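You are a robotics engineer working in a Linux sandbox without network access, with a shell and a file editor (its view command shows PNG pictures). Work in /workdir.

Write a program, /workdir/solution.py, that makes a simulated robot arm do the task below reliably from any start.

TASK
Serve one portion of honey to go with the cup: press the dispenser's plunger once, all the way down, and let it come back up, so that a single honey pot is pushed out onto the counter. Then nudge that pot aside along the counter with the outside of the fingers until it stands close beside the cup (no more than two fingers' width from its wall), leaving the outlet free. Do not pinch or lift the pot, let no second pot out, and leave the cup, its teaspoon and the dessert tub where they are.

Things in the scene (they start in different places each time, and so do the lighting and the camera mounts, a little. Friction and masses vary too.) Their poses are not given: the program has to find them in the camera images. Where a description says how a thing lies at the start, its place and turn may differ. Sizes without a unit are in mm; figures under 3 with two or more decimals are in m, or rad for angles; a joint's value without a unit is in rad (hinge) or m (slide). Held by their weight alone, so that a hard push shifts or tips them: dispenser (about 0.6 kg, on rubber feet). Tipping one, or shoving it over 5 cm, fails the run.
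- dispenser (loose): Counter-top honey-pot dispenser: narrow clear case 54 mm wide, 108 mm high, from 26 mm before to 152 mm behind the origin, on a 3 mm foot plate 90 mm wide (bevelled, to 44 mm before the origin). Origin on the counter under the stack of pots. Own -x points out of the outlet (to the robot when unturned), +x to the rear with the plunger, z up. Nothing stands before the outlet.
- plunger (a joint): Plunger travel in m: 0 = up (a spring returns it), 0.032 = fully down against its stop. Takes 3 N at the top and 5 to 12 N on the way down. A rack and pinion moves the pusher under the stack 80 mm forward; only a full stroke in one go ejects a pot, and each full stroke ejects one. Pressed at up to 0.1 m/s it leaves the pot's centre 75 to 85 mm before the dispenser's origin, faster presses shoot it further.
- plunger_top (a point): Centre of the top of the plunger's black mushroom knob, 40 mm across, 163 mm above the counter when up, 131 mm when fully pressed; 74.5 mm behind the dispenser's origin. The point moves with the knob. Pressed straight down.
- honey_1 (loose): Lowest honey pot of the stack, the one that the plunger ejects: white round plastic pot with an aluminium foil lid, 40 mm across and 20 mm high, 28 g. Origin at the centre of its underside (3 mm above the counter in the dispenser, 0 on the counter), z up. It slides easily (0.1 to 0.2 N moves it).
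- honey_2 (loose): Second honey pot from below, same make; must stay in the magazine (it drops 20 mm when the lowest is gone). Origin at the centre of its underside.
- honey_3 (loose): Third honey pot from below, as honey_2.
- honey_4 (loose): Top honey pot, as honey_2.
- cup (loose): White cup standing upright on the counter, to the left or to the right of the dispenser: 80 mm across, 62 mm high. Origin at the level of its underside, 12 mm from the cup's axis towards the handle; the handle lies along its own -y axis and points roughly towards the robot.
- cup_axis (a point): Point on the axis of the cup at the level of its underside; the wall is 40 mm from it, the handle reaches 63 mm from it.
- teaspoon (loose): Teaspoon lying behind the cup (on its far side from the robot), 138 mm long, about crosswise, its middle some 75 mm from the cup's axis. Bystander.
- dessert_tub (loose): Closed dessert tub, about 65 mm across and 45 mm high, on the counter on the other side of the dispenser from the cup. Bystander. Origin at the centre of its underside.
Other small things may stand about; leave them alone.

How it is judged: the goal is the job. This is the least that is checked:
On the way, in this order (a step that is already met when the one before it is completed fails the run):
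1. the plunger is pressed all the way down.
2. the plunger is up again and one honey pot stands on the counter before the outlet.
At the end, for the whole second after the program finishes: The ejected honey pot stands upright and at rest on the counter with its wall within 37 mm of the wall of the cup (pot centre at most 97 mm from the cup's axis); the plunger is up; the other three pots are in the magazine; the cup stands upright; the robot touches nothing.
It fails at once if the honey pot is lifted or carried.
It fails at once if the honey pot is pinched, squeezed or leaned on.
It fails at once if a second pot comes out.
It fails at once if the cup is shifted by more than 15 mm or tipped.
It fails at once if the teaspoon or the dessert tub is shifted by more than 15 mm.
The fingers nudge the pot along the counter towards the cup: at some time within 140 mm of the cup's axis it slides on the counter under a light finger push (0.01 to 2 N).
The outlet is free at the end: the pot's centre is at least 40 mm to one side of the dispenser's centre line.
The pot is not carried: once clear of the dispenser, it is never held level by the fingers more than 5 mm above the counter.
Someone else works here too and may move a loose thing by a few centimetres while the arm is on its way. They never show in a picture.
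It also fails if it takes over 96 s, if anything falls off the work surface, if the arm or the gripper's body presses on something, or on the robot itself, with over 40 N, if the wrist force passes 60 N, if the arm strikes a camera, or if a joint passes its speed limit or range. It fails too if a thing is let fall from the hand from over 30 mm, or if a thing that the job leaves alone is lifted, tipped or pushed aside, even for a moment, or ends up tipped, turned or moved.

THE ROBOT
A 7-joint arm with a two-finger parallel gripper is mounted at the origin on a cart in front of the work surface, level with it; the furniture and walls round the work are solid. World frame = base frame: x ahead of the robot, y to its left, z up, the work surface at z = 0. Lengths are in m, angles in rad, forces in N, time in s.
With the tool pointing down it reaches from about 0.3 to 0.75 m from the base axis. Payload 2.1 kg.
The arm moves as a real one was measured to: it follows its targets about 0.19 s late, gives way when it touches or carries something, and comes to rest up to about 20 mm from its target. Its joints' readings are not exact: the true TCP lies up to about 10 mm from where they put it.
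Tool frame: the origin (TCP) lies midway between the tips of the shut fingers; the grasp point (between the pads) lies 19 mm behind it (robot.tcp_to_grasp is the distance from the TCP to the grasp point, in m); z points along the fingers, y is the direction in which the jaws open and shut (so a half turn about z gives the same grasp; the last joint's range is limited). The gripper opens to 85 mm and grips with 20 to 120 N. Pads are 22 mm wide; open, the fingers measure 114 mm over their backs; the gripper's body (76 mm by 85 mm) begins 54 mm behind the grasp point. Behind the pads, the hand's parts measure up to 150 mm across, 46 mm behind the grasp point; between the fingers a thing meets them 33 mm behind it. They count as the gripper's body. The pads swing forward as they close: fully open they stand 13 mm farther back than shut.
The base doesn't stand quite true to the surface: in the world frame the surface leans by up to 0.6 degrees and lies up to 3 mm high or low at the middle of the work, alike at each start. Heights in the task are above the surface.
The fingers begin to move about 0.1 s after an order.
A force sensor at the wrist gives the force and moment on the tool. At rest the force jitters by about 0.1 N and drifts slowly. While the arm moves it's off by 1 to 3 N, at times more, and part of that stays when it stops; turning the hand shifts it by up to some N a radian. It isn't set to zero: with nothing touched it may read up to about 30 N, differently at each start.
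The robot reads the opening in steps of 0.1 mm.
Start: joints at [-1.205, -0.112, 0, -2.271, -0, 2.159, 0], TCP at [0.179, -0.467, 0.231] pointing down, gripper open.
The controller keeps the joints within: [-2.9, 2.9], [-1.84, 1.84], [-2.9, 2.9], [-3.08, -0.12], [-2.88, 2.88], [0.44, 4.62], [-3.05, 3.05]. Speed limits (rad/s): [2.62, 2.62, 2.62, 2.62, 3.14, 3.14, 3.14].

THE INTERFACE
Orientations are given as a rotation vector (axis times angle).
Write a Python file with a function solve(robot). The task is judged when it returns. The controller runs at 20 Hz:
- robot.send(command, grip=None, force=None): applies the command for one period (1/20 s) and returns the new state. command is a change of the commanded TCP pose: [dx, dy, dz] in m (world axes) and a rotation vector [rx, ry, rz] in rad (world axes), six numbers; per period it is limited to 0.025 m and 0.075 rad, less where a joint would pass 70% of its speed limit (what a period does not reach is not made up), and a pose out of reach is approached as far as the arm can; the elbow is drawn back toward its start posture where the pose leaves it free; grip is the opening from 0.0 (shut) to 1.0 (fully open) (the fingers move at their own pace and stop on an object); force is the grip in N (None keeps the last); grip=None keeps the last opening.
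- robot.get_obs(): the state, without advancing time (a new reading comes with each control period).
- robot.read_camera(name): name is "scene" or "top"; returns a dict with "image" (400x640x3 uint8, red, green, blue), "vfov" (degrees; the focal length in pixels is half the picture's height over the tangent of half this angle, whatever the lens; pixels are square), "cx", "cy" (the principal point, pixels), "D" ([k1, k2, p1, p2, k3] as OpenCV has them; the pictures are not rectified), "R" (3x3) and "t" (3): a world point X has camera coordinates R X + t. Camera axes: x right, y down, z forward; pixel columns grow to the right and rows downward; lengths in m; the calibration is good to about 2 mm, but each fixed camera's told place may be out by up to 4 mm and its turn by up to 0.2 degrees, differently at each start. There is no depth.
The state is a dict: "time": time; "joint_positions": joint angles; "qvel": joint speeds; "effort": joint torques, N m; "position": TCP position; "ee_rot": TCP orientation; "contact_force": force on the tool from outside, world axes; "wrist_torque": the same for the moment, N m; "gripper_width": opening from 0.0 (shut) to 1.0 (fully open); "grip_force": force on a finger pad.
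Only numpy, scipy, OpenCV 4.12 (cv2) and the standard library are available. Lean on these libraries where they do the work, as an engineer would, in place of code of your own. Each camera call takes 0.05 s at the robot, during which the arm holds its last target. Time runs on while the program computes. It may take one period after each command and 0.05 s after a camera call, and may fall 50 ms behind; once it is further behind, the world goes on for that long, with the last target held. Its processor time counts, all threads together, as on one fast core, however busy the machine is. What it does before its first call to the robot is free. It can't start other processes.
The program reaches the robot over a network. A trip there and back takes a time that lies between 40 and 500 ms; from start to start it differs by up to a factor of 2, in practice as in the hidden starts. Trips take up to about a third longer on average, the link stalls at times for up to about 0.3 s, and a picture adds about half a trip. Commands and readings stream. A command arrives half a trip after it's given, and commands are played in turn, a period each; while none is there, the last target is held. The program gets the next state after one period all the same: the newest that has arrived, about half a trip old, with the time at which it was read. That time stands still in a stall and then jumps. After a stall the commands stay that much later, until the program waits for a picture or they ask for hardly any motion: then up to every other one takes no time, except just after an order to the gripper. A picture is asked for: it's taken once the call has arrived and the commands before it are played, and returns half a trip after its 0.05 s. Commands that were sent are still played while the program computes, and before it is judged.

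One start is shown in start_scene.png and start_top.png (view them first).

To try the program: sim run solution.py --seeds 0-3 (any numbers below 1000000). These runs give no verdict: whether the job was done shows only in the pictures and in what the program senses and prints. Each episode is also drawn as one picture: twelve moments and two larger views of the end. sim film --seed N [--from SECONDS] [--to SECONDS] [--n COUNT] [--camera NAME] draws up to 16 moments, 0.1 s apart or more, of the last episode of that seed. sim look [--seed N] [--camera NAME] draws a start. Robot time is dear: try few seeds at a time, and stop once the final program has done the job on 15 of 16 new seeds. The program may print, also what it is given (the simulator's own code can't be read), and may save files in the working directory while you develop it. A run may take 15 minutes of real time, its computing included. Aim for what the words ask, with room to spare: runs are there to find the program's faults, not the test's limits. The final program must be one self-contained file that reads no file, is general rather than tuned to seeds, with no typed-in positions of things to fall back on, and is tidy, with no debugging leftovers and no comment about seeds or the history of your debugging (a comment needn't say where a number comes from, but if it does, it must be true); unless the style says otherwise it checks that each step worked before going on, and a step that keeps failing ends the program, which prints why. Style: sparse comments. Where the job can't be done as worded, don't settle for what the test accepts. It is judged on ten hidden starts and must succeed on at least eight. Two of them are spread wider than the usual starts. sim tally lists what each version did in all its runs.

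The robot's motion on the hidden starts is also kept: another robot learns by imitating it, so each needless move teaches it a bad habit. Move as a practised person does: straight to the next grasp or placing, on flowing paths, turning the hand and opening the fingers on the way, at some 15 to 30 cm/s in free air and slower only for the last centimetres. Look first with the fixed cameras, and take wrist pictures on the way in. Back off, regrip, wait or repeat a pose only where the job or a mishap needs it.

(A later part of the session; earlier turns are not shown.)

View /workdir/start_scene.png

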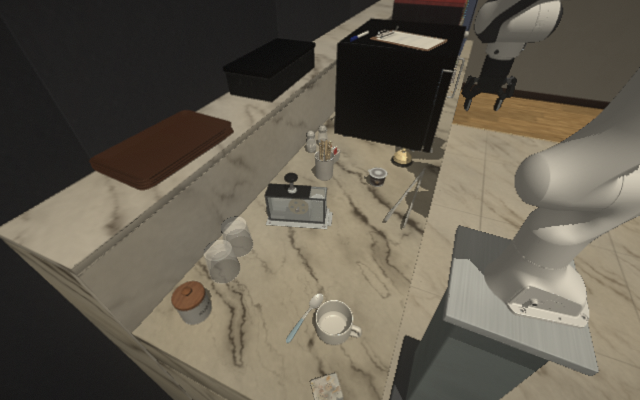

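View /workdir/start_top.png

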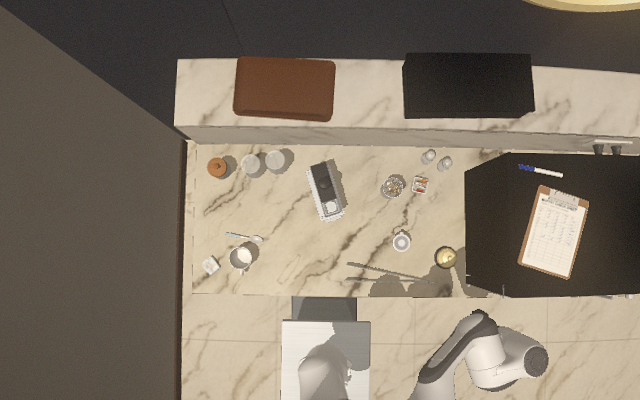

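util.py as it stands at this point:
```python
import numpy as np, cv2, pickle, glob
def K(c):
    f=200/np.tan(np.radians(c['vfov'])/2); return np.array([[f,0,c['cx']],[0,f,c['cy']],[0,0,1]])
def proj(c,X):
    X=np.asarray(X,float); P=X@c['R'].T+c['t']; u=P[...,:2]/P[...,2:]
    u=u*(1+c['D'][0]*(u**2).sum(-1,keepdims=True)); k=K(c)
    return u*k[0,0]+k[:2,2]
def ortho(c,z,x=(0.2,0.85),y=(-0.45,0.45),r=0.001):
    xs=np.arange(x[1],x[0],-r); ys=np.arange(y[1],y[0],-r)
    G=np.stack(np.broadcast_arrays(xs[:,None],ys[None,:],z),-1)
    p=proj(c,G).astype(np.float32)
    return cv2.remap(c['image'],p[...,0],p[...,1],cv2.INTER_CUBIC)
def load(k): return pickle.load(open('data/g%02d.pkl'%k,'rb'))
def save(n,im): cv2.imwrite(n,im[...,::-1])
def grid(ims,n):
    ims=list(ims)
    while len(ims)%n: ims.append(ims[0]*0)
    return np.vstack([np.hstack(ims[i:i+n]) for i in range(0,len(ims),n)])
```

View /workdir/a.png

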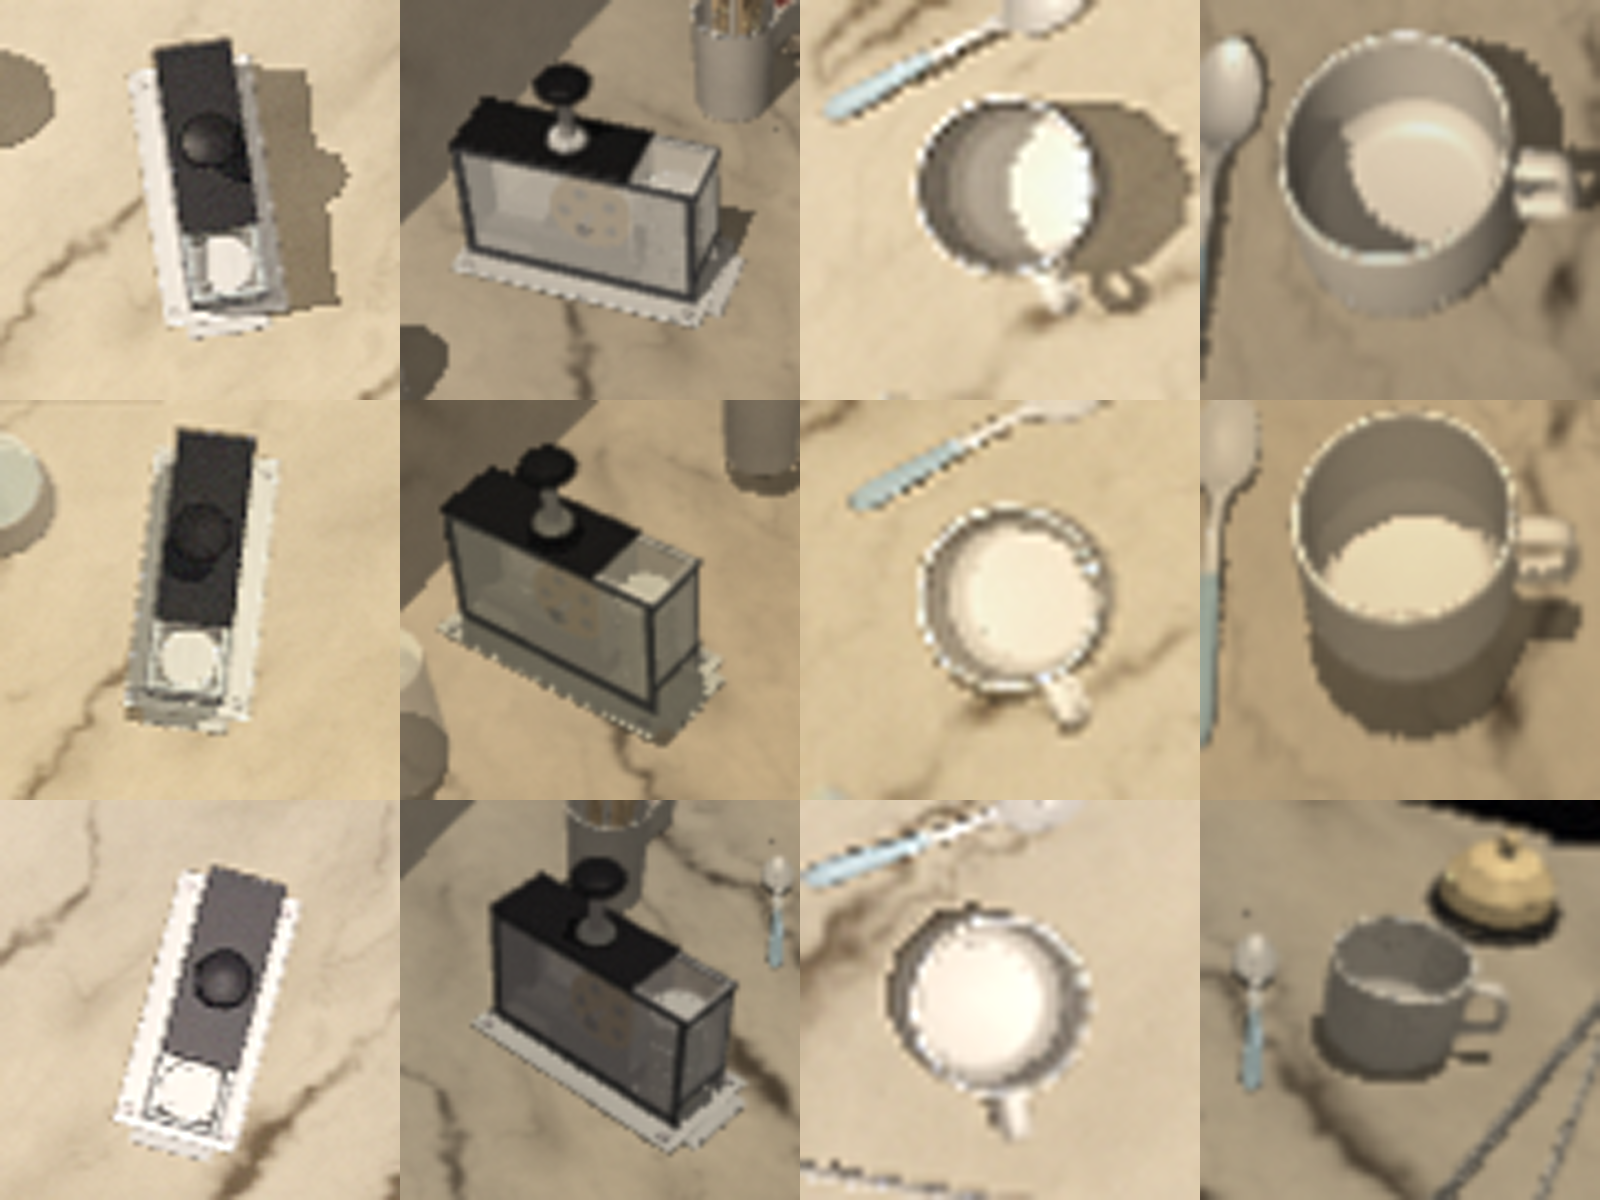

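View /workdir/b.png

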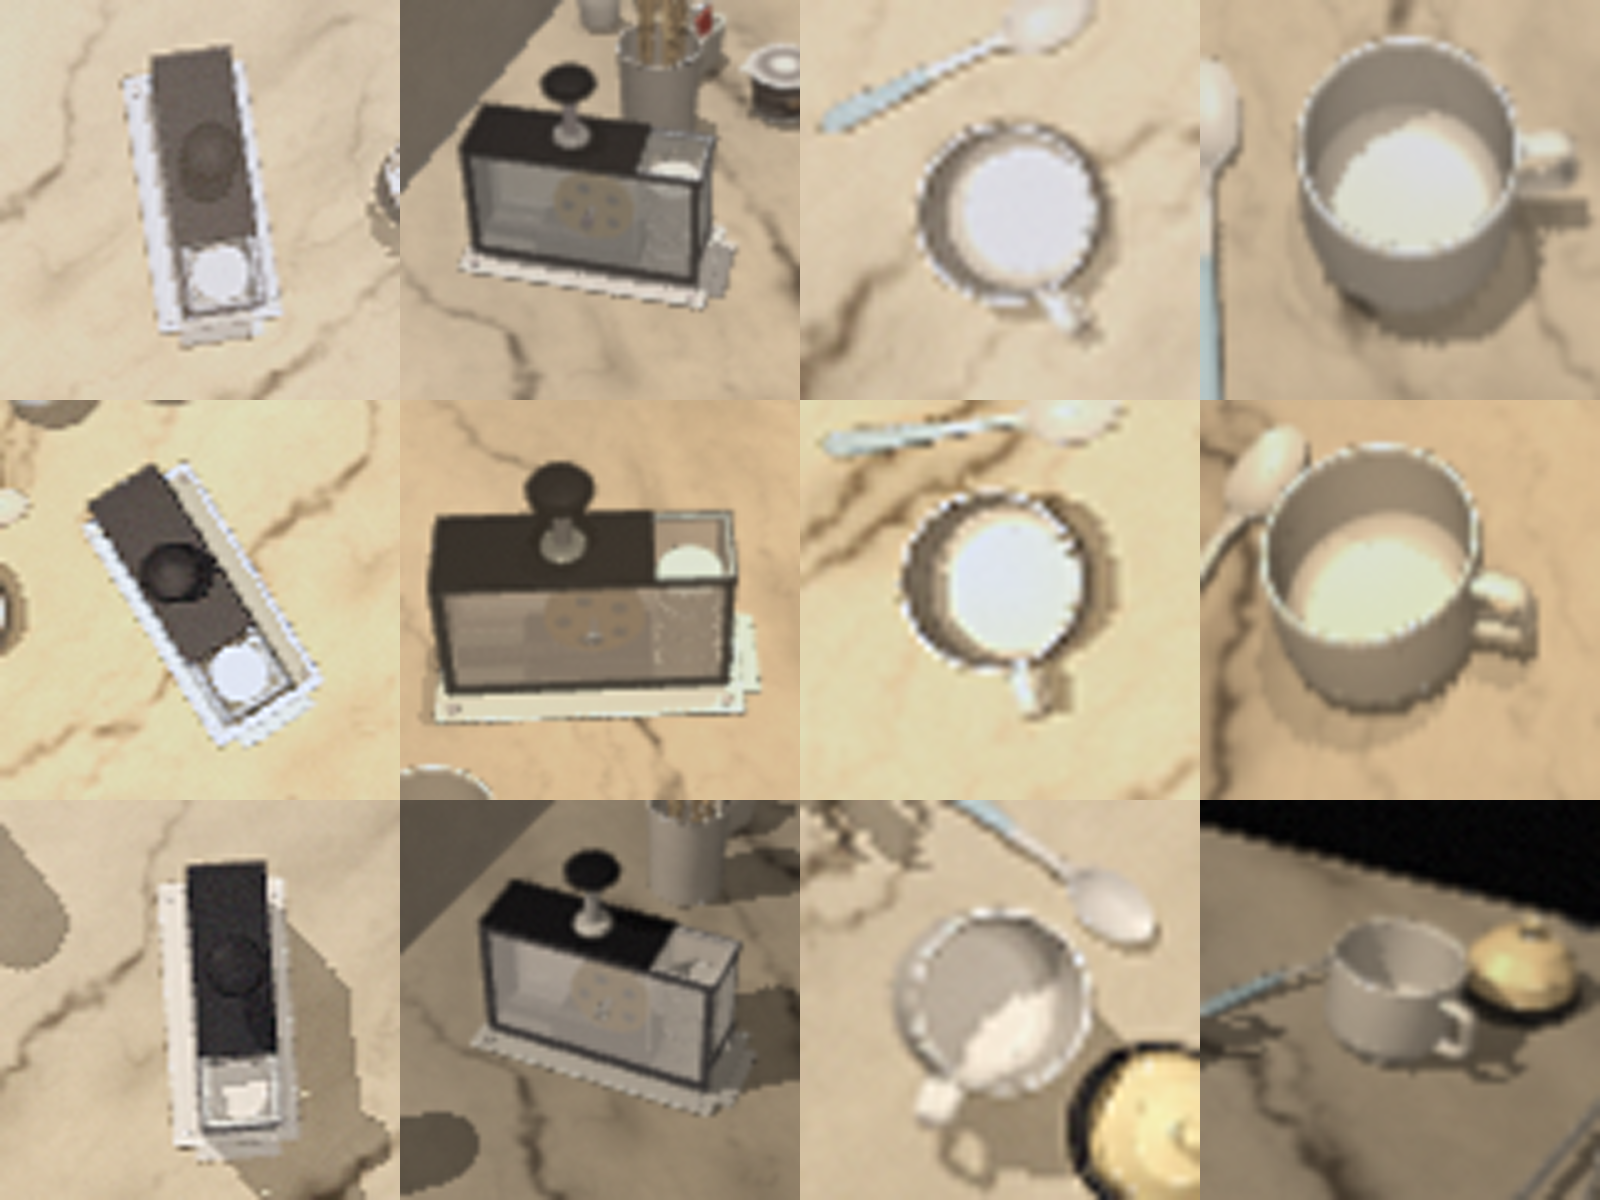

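```bash
cd /workdir; python3 -c "
from util import *
d=load(0)
im=[]
for n in ('top','scene'):
  for z in (0,):
    o=ortho(d[n],z,x=(0.0,1.0),y=(-0.9,0.6),r=0.001).copy()
    for x in np.arange(0,1,.1): cv2.line(o,(0,int((1-x)*1000)),(1500,int((1-x)*1000)),(0,255,0),1); cv2.putText(o,'%.1f'%x,(0,int((1-x)*1000)),0,.5,(255,255,0))
    for y in np.arange(-.9,.6,.1): cv2.line(o,(int((.6-y)*1000),0),(int((.6-y)*1000),1000),(0,255,0),1); cv2.putText(o,'%.1f'%y,(int((.6-y)*1000),15),0,.5,(255,255,0))
    im.append(o)
save('a.png',np.vstack(im))
def ray(c,p):
    u=cv2.undistortPoints(np.array([[p]],float),K(c),c['D'])[0,0]; return -c['R'].T@c['t'], c['R'].T@np.r_[u,1]
o,r=ray(d['scene'],(431,158)); print(o-r*o[2]/r[2])
o,r=ray(d['scene'],(337,139)); print(o-r*o[2]/r[2])
o,r=ray(d['scene'],(450,62)); print([o+r*(z-o[2])/r[2] for z in (.25,.3,.35,.4)])
"
```

View /workdir/a.png

```text
[ 0.29448623 -0.53028064  0.        ]
[ 0.69299497 -0.5013215   0.        ]
[array([ 0.34446521, -0.91933376,  0.25      ]), array([ 0.33652314, -0.74636136,  0.3       ]), array([ 0.32858107, -0.57338897,  0.35      ]), array([ 0.320639  , -0.40041658,  0.4       ])]
```

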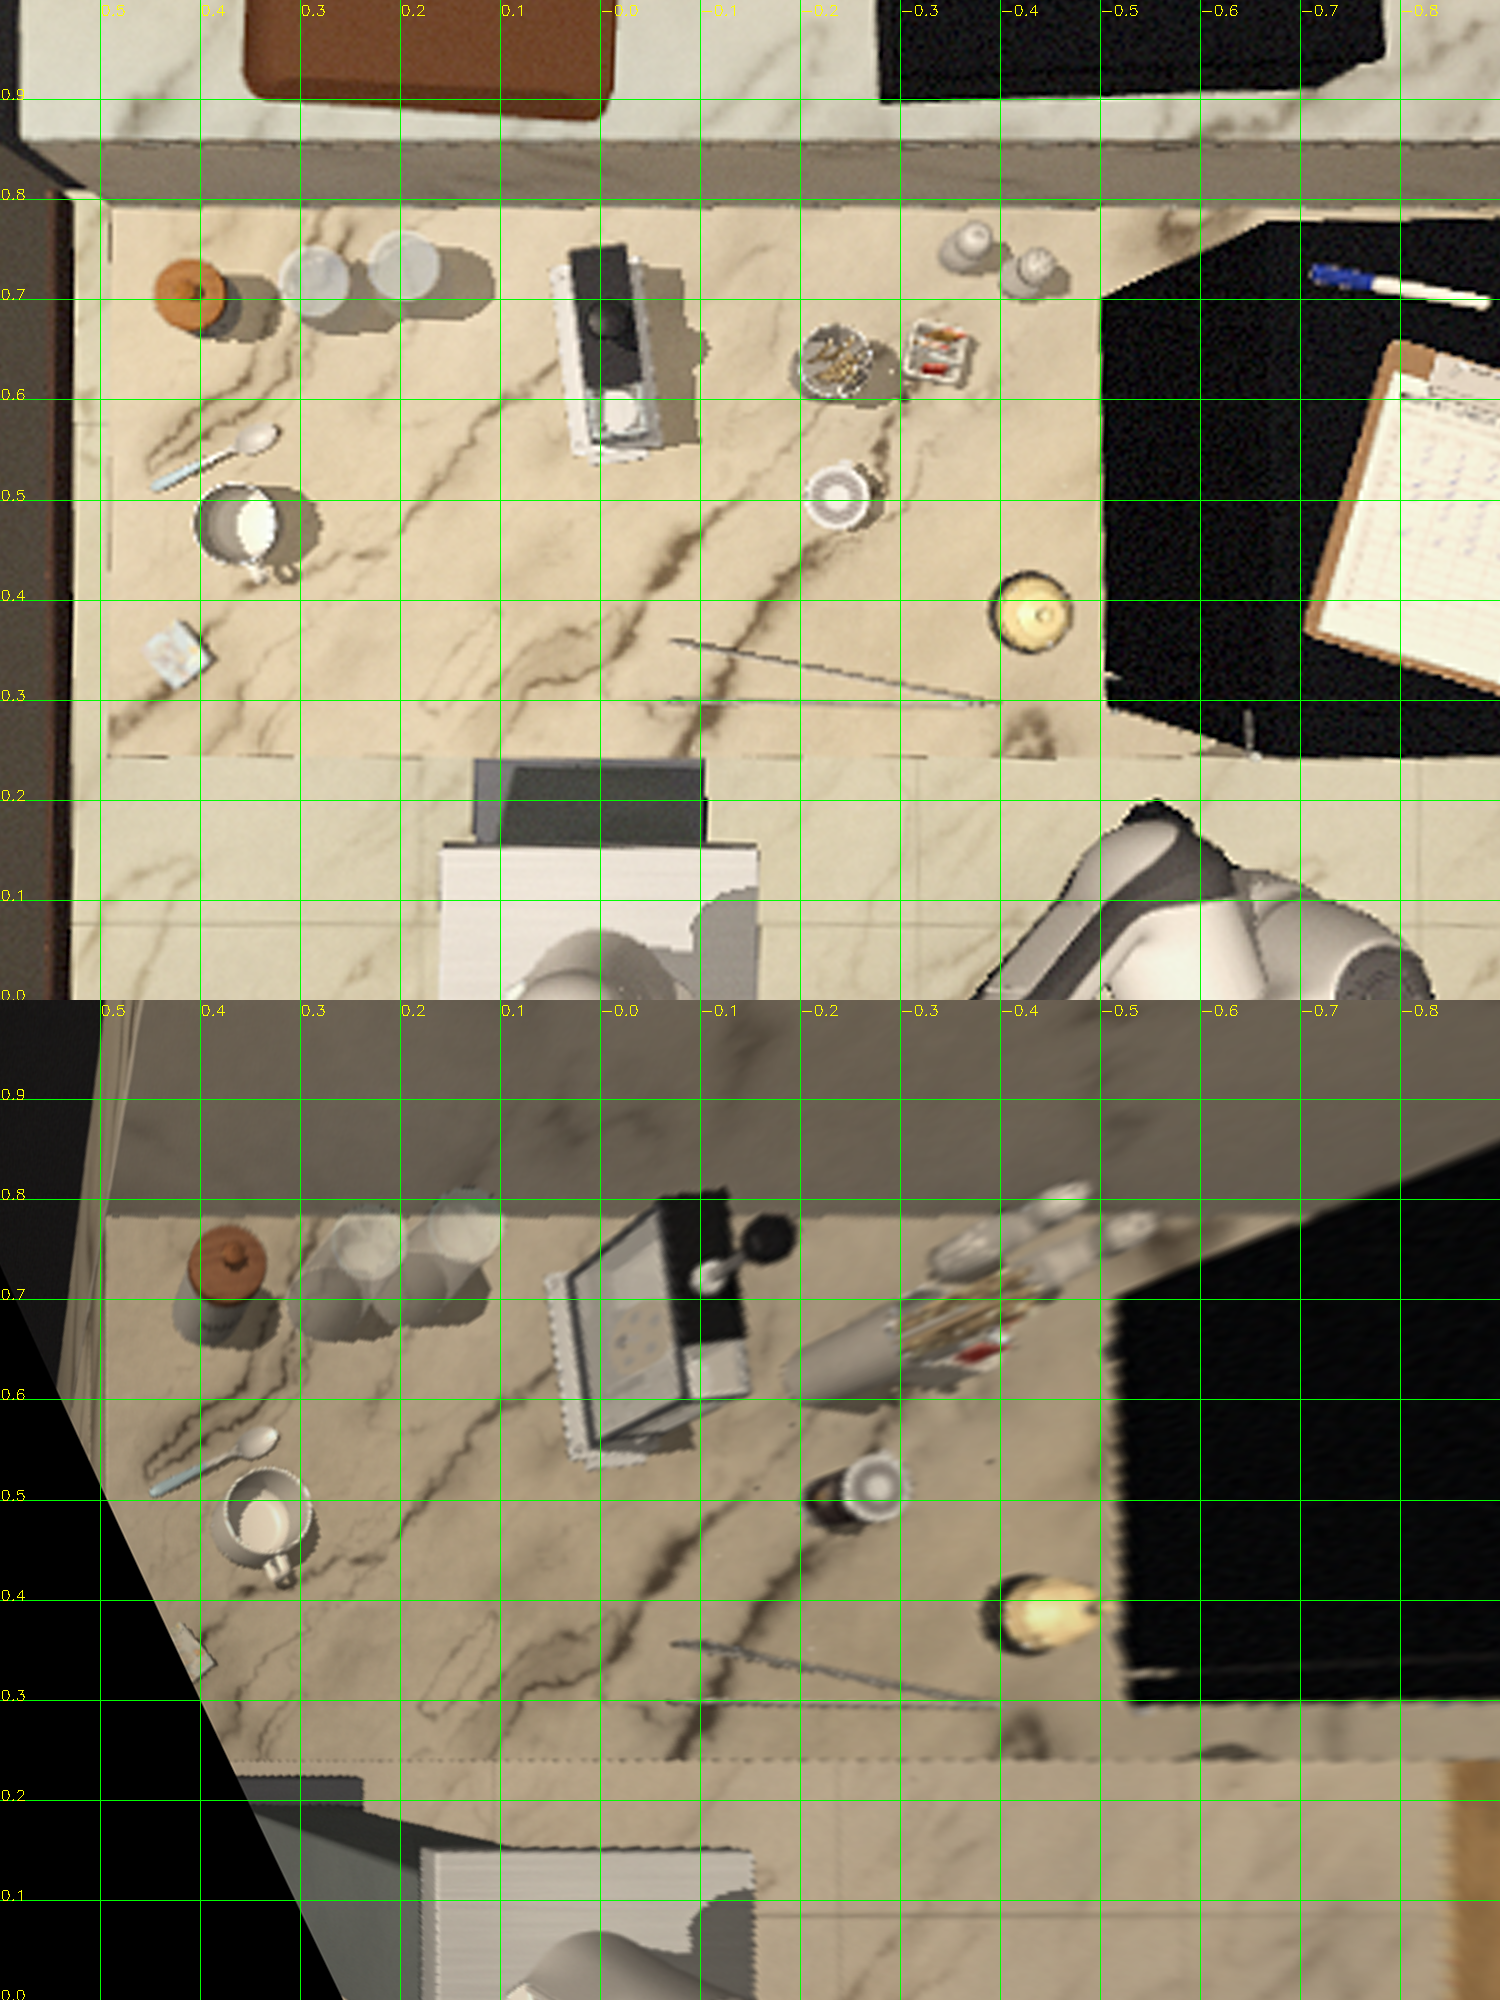

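```bash
cd /workdir; cat > per.py <<'E'
import cv2
import numpy as np
from scipy.optimize import minimize

CASE_FRONT, CASE_REAR, CASE_HALF, CASE_TOP, LID_FRONT = -0.026, 0.152, 0.027, 0.108, 0.025
KNOB_X, KNOB_UP, KNOB_DOWN, KNOB_R = 0.0745, 0.163, 0.131, 0.020
POT_R, POT_H, POT_OUT = 0.020, 0.020, 0.080
CUP_R, CUP_H = 0.040, 0.062
WORK = np.array([[0.27, -0.47], [0.78, 0.47]])

def unit(a):
    return np.stack([np.cos(a), np.sin(a)], -1)

def at_height(xy, z):
    xy = np.asarray(xy, float)
    return np.concatenate([xy, np.broadcast_to(z, xy.shape[:-1])[..., None]], -1)

def place(points, poses):
    """Points of a body (N, 3) in the world, for each of its poses (M, [x, y, yaw])."""
    poses = np.atleast_2d(poses)
    c, s = np.cos(poses[:, 2:]), np.sin(poses[:, 2:])
    x, y, z = np.asarray(points).T
    return np.stack([poses[:, :1] + c * x - s * y, poses[:, 1:2] + s * x + c * y, 0 * c + z], -1)

def lattice(*axes):
    return np.stack(np.meshgrid(*axes, indexing="ij"), -1)

def span(reach, step):
    n = round(reach / step)
    return np.arange(-n, n + 1) * step

class View:
    def __init__(self, shot):
        self.R, self.t, self.k1 = shot["R"], shot["t"], shot["D"][0]
        self.focal = shot["image"].shape[0] / 2 / np.tan(np.radians(shot["vfov"]) / 2)
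        self.centre = np.array([shot["cx"], shot["cy"]])
        self.eye = -self.R.T @ self.t
        self.rgb = shot["image"].astype(np.float32)
        self.grey = np.log(self.rgb.mean(2) + 12)

    def project(self, points):
        p = points @ self.R.T + self.t
        u = p[..., :2] / p[..., 2:]
        return u * (1 + self.k1 * (u * u).sum(-1, keepdims=True)) * self.focal + self.centre

    def read(self, pixels, layer=None):
        return cv2.remap(self.grey if layer is None else layer, pixels.astype(np.float32), None, cv2.INTER_LINEAR, borderMode=cv2.BORDER_REPLICATE)

    def sample(self, points, layer=None):
        return self.read(self.project(points), layer)

def edge_score(view, points, tangents, inwards, poses, cap=0.6):
    """Mean darkening across a model's edges, for each pose."""
    p = view.project(place(points, poses))
    ref = np.atleast_2d(poses).mean(0)
    p0, pt, pi = (view.project(place(points + d * 1e-3, ref)) for d in (0, tangents, inwards))
    t = pt - p0
    n = np.stack([-t[..., 1], t[..., 0]], -1) / np.linalg.norm(t, axis=-1, keepdims=True)
    n *= np.sign((n * (pi - p0)).sum(-1, keepdims=True))
    return np.tanh((view.read(p - 0.9 * n) - view.read(p + 0.9 * n)) / cap).mean(1)

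def segment(a, b, inward, n):
    a, b = np.array(a), np.array(b)
    p = a + np.linspace(0.08, 0.92, n)[:, None] * (b - a)
    return np.hstack([p, np.tile((b - a) / np.linalg.norm(b - a), (n, 1)), np.tile(inward, (n, 1))])

def dispenser_edges(oblique):
    h, z = CASE_HALF, CASE_TOP
    parts = [segment((LID_FRONT, s * h, z), (CASE_REAR, s * h, z), (0, -s, 0), 12) for s in (-1, 1)]
    parts += [segment((x, -h, z), (x, h, z), (s, 0, 0), 8) for x, s in ((LID_FRONT, 1), (CASE_REAR, -1))]
    return np.vstack(parts)

def coarse_dispenser(top):
    step = 0.004
    grid = lattice(np.arange(*WORK[:, 0] + [0, 0.04], step), np.arange(*WORK[:, 1], step))
    image = top.sample(at_height(grid, CASE_TOP))
    cell = lattice(span(0.08, step), span(0.08, step))
    mid, half = (CASE_REAR + LID_FRONT) / 2, (CASE_REAR - LID_FRONT) / 2
    best = (-np.inf,)
    for yaw in span(0.9, 0.075):
        d = np.maximum(abs(cell @ unit(yaw)) - half, abs(cell @ unit(yaw + np.pi / 2)) - CASE_HALF)
        inside, around = d < -0.002, (d > 0.002) & (d < 0.014)
        score = cv2.filter2D(image, -1, (around / around.sum() - inside / inside.sum()).astype(np.float32))
        i = np.unravel_index(score.argmax(), score.shape)
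        if score[i] > best[0]:
            best = score[i], np.r_[grid[i] - mid * unit(yaw), yaw]
    return best
E
cat > t1.py <<'E'
from util import *; from per import *; import time
ims=[];P=[]
for k in range(12):
    d=load(k); top=View(d['top']); sc=View(d['scene'])
    t=time.time(); s,p=coarse_dispenser(top); t=time.time()-t
    e=dispenser_edges(0)
    for st in (0.002,0.0007):
        c=p+lattice(span(3*st,st),span(3*st,st),span(3*st*10,st*10)).reshape(-1,3)
        q=edge_score(top,e[:,:3],e[:,3:6],e[:,6:],c); p=c[q.argmax()]
    print(k,s,p.round(4),q.max(),t); P.append(p)
    # side plane & lid plane rectified
    g=lattice(np.arange(.18,-.01,-.0005),np.arange(.18,-.06,-.0005))
    pts=np.stack([g[...,1],0*g[...,0]+.027,g[...,0]],-1)
    a=sc.sample(place(pts.reshape(-1,3),p).reshape(pts.shape),sc.rgb)
    g=lattice(np.arange(-.06,.06,.0005),np.arange(.18,-.06,-.0005))
    pts=np.stack([g[...,1],g[...,0],0*g[...,0]+.108],-1)
    b=top.sample(place(pts.reshape(-1,3),p).reshape(pts.shape),top.rgb)
    im=np.vstack([a*1.4,b]).clip(0,255).astype(np.uint8)
    for x in (-.026,.025,.152):
        u=int((.18-x)/.0005); im[::4,u]=(0,255,0)
    for z in (0.003,.108): im[int((.18-z)/.0005),::4]=(0,255,0)
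    for y in (-.027,.027): im[len(a)+int((.06+y)/.0005),::4]=(0,255,0)
    ims.append(im)
save('a.png',grid(ims,4)); np.save('P.npy',P)
E
python3 t1.py
```

View /workdir/a.png

```text
0 1.0268614 [ 0.5798 -0.0145  0.13  ] 0.87548274 0.060645341873168945
1 1.1655493 [ 0.5304 -0.4556 -0.212 ] 0.26771128 0.05564165115356445
2 1.0684581 [ 0.5597  0.0037 -0.355 ] 0.8837263 0.05580592155456543
3 0.7720396 [ 0.4828 -0.0285 -0.286 ] 0.7139705 0.053331613540649414
4 0.86774457 [0.491  0.0563 0.205 ] 0.7287868 0.05185961723327637
5 1.1047486 [ 0.5932  0.0432 -0.177 ] 0.85418797 0.0532679557800293
6 0.6495697 [ 0.5532 -0.0725  0.17  ] 0.5819231 0.053938865661621094
7 0.9006949 [ 0.5457 -0.451  -0.278 ] 0.26568323 0.0557856559753418
8 1.0075167 [0.4797 0.05   0.069 ] 0.78480136 0.056316375732421875
9 0.9022508 [0.4761 0.1282 0.539 ] 0.7536704 0.05620384216308594
10 0.7329021 [ 0.5365 -0.4852  0.217 ] 0.17875606 0.05620408058166504
11 1.1917948 [ 0.5237 -0.0252  0.068 ] 0.93125886 0.05536651611328125
```

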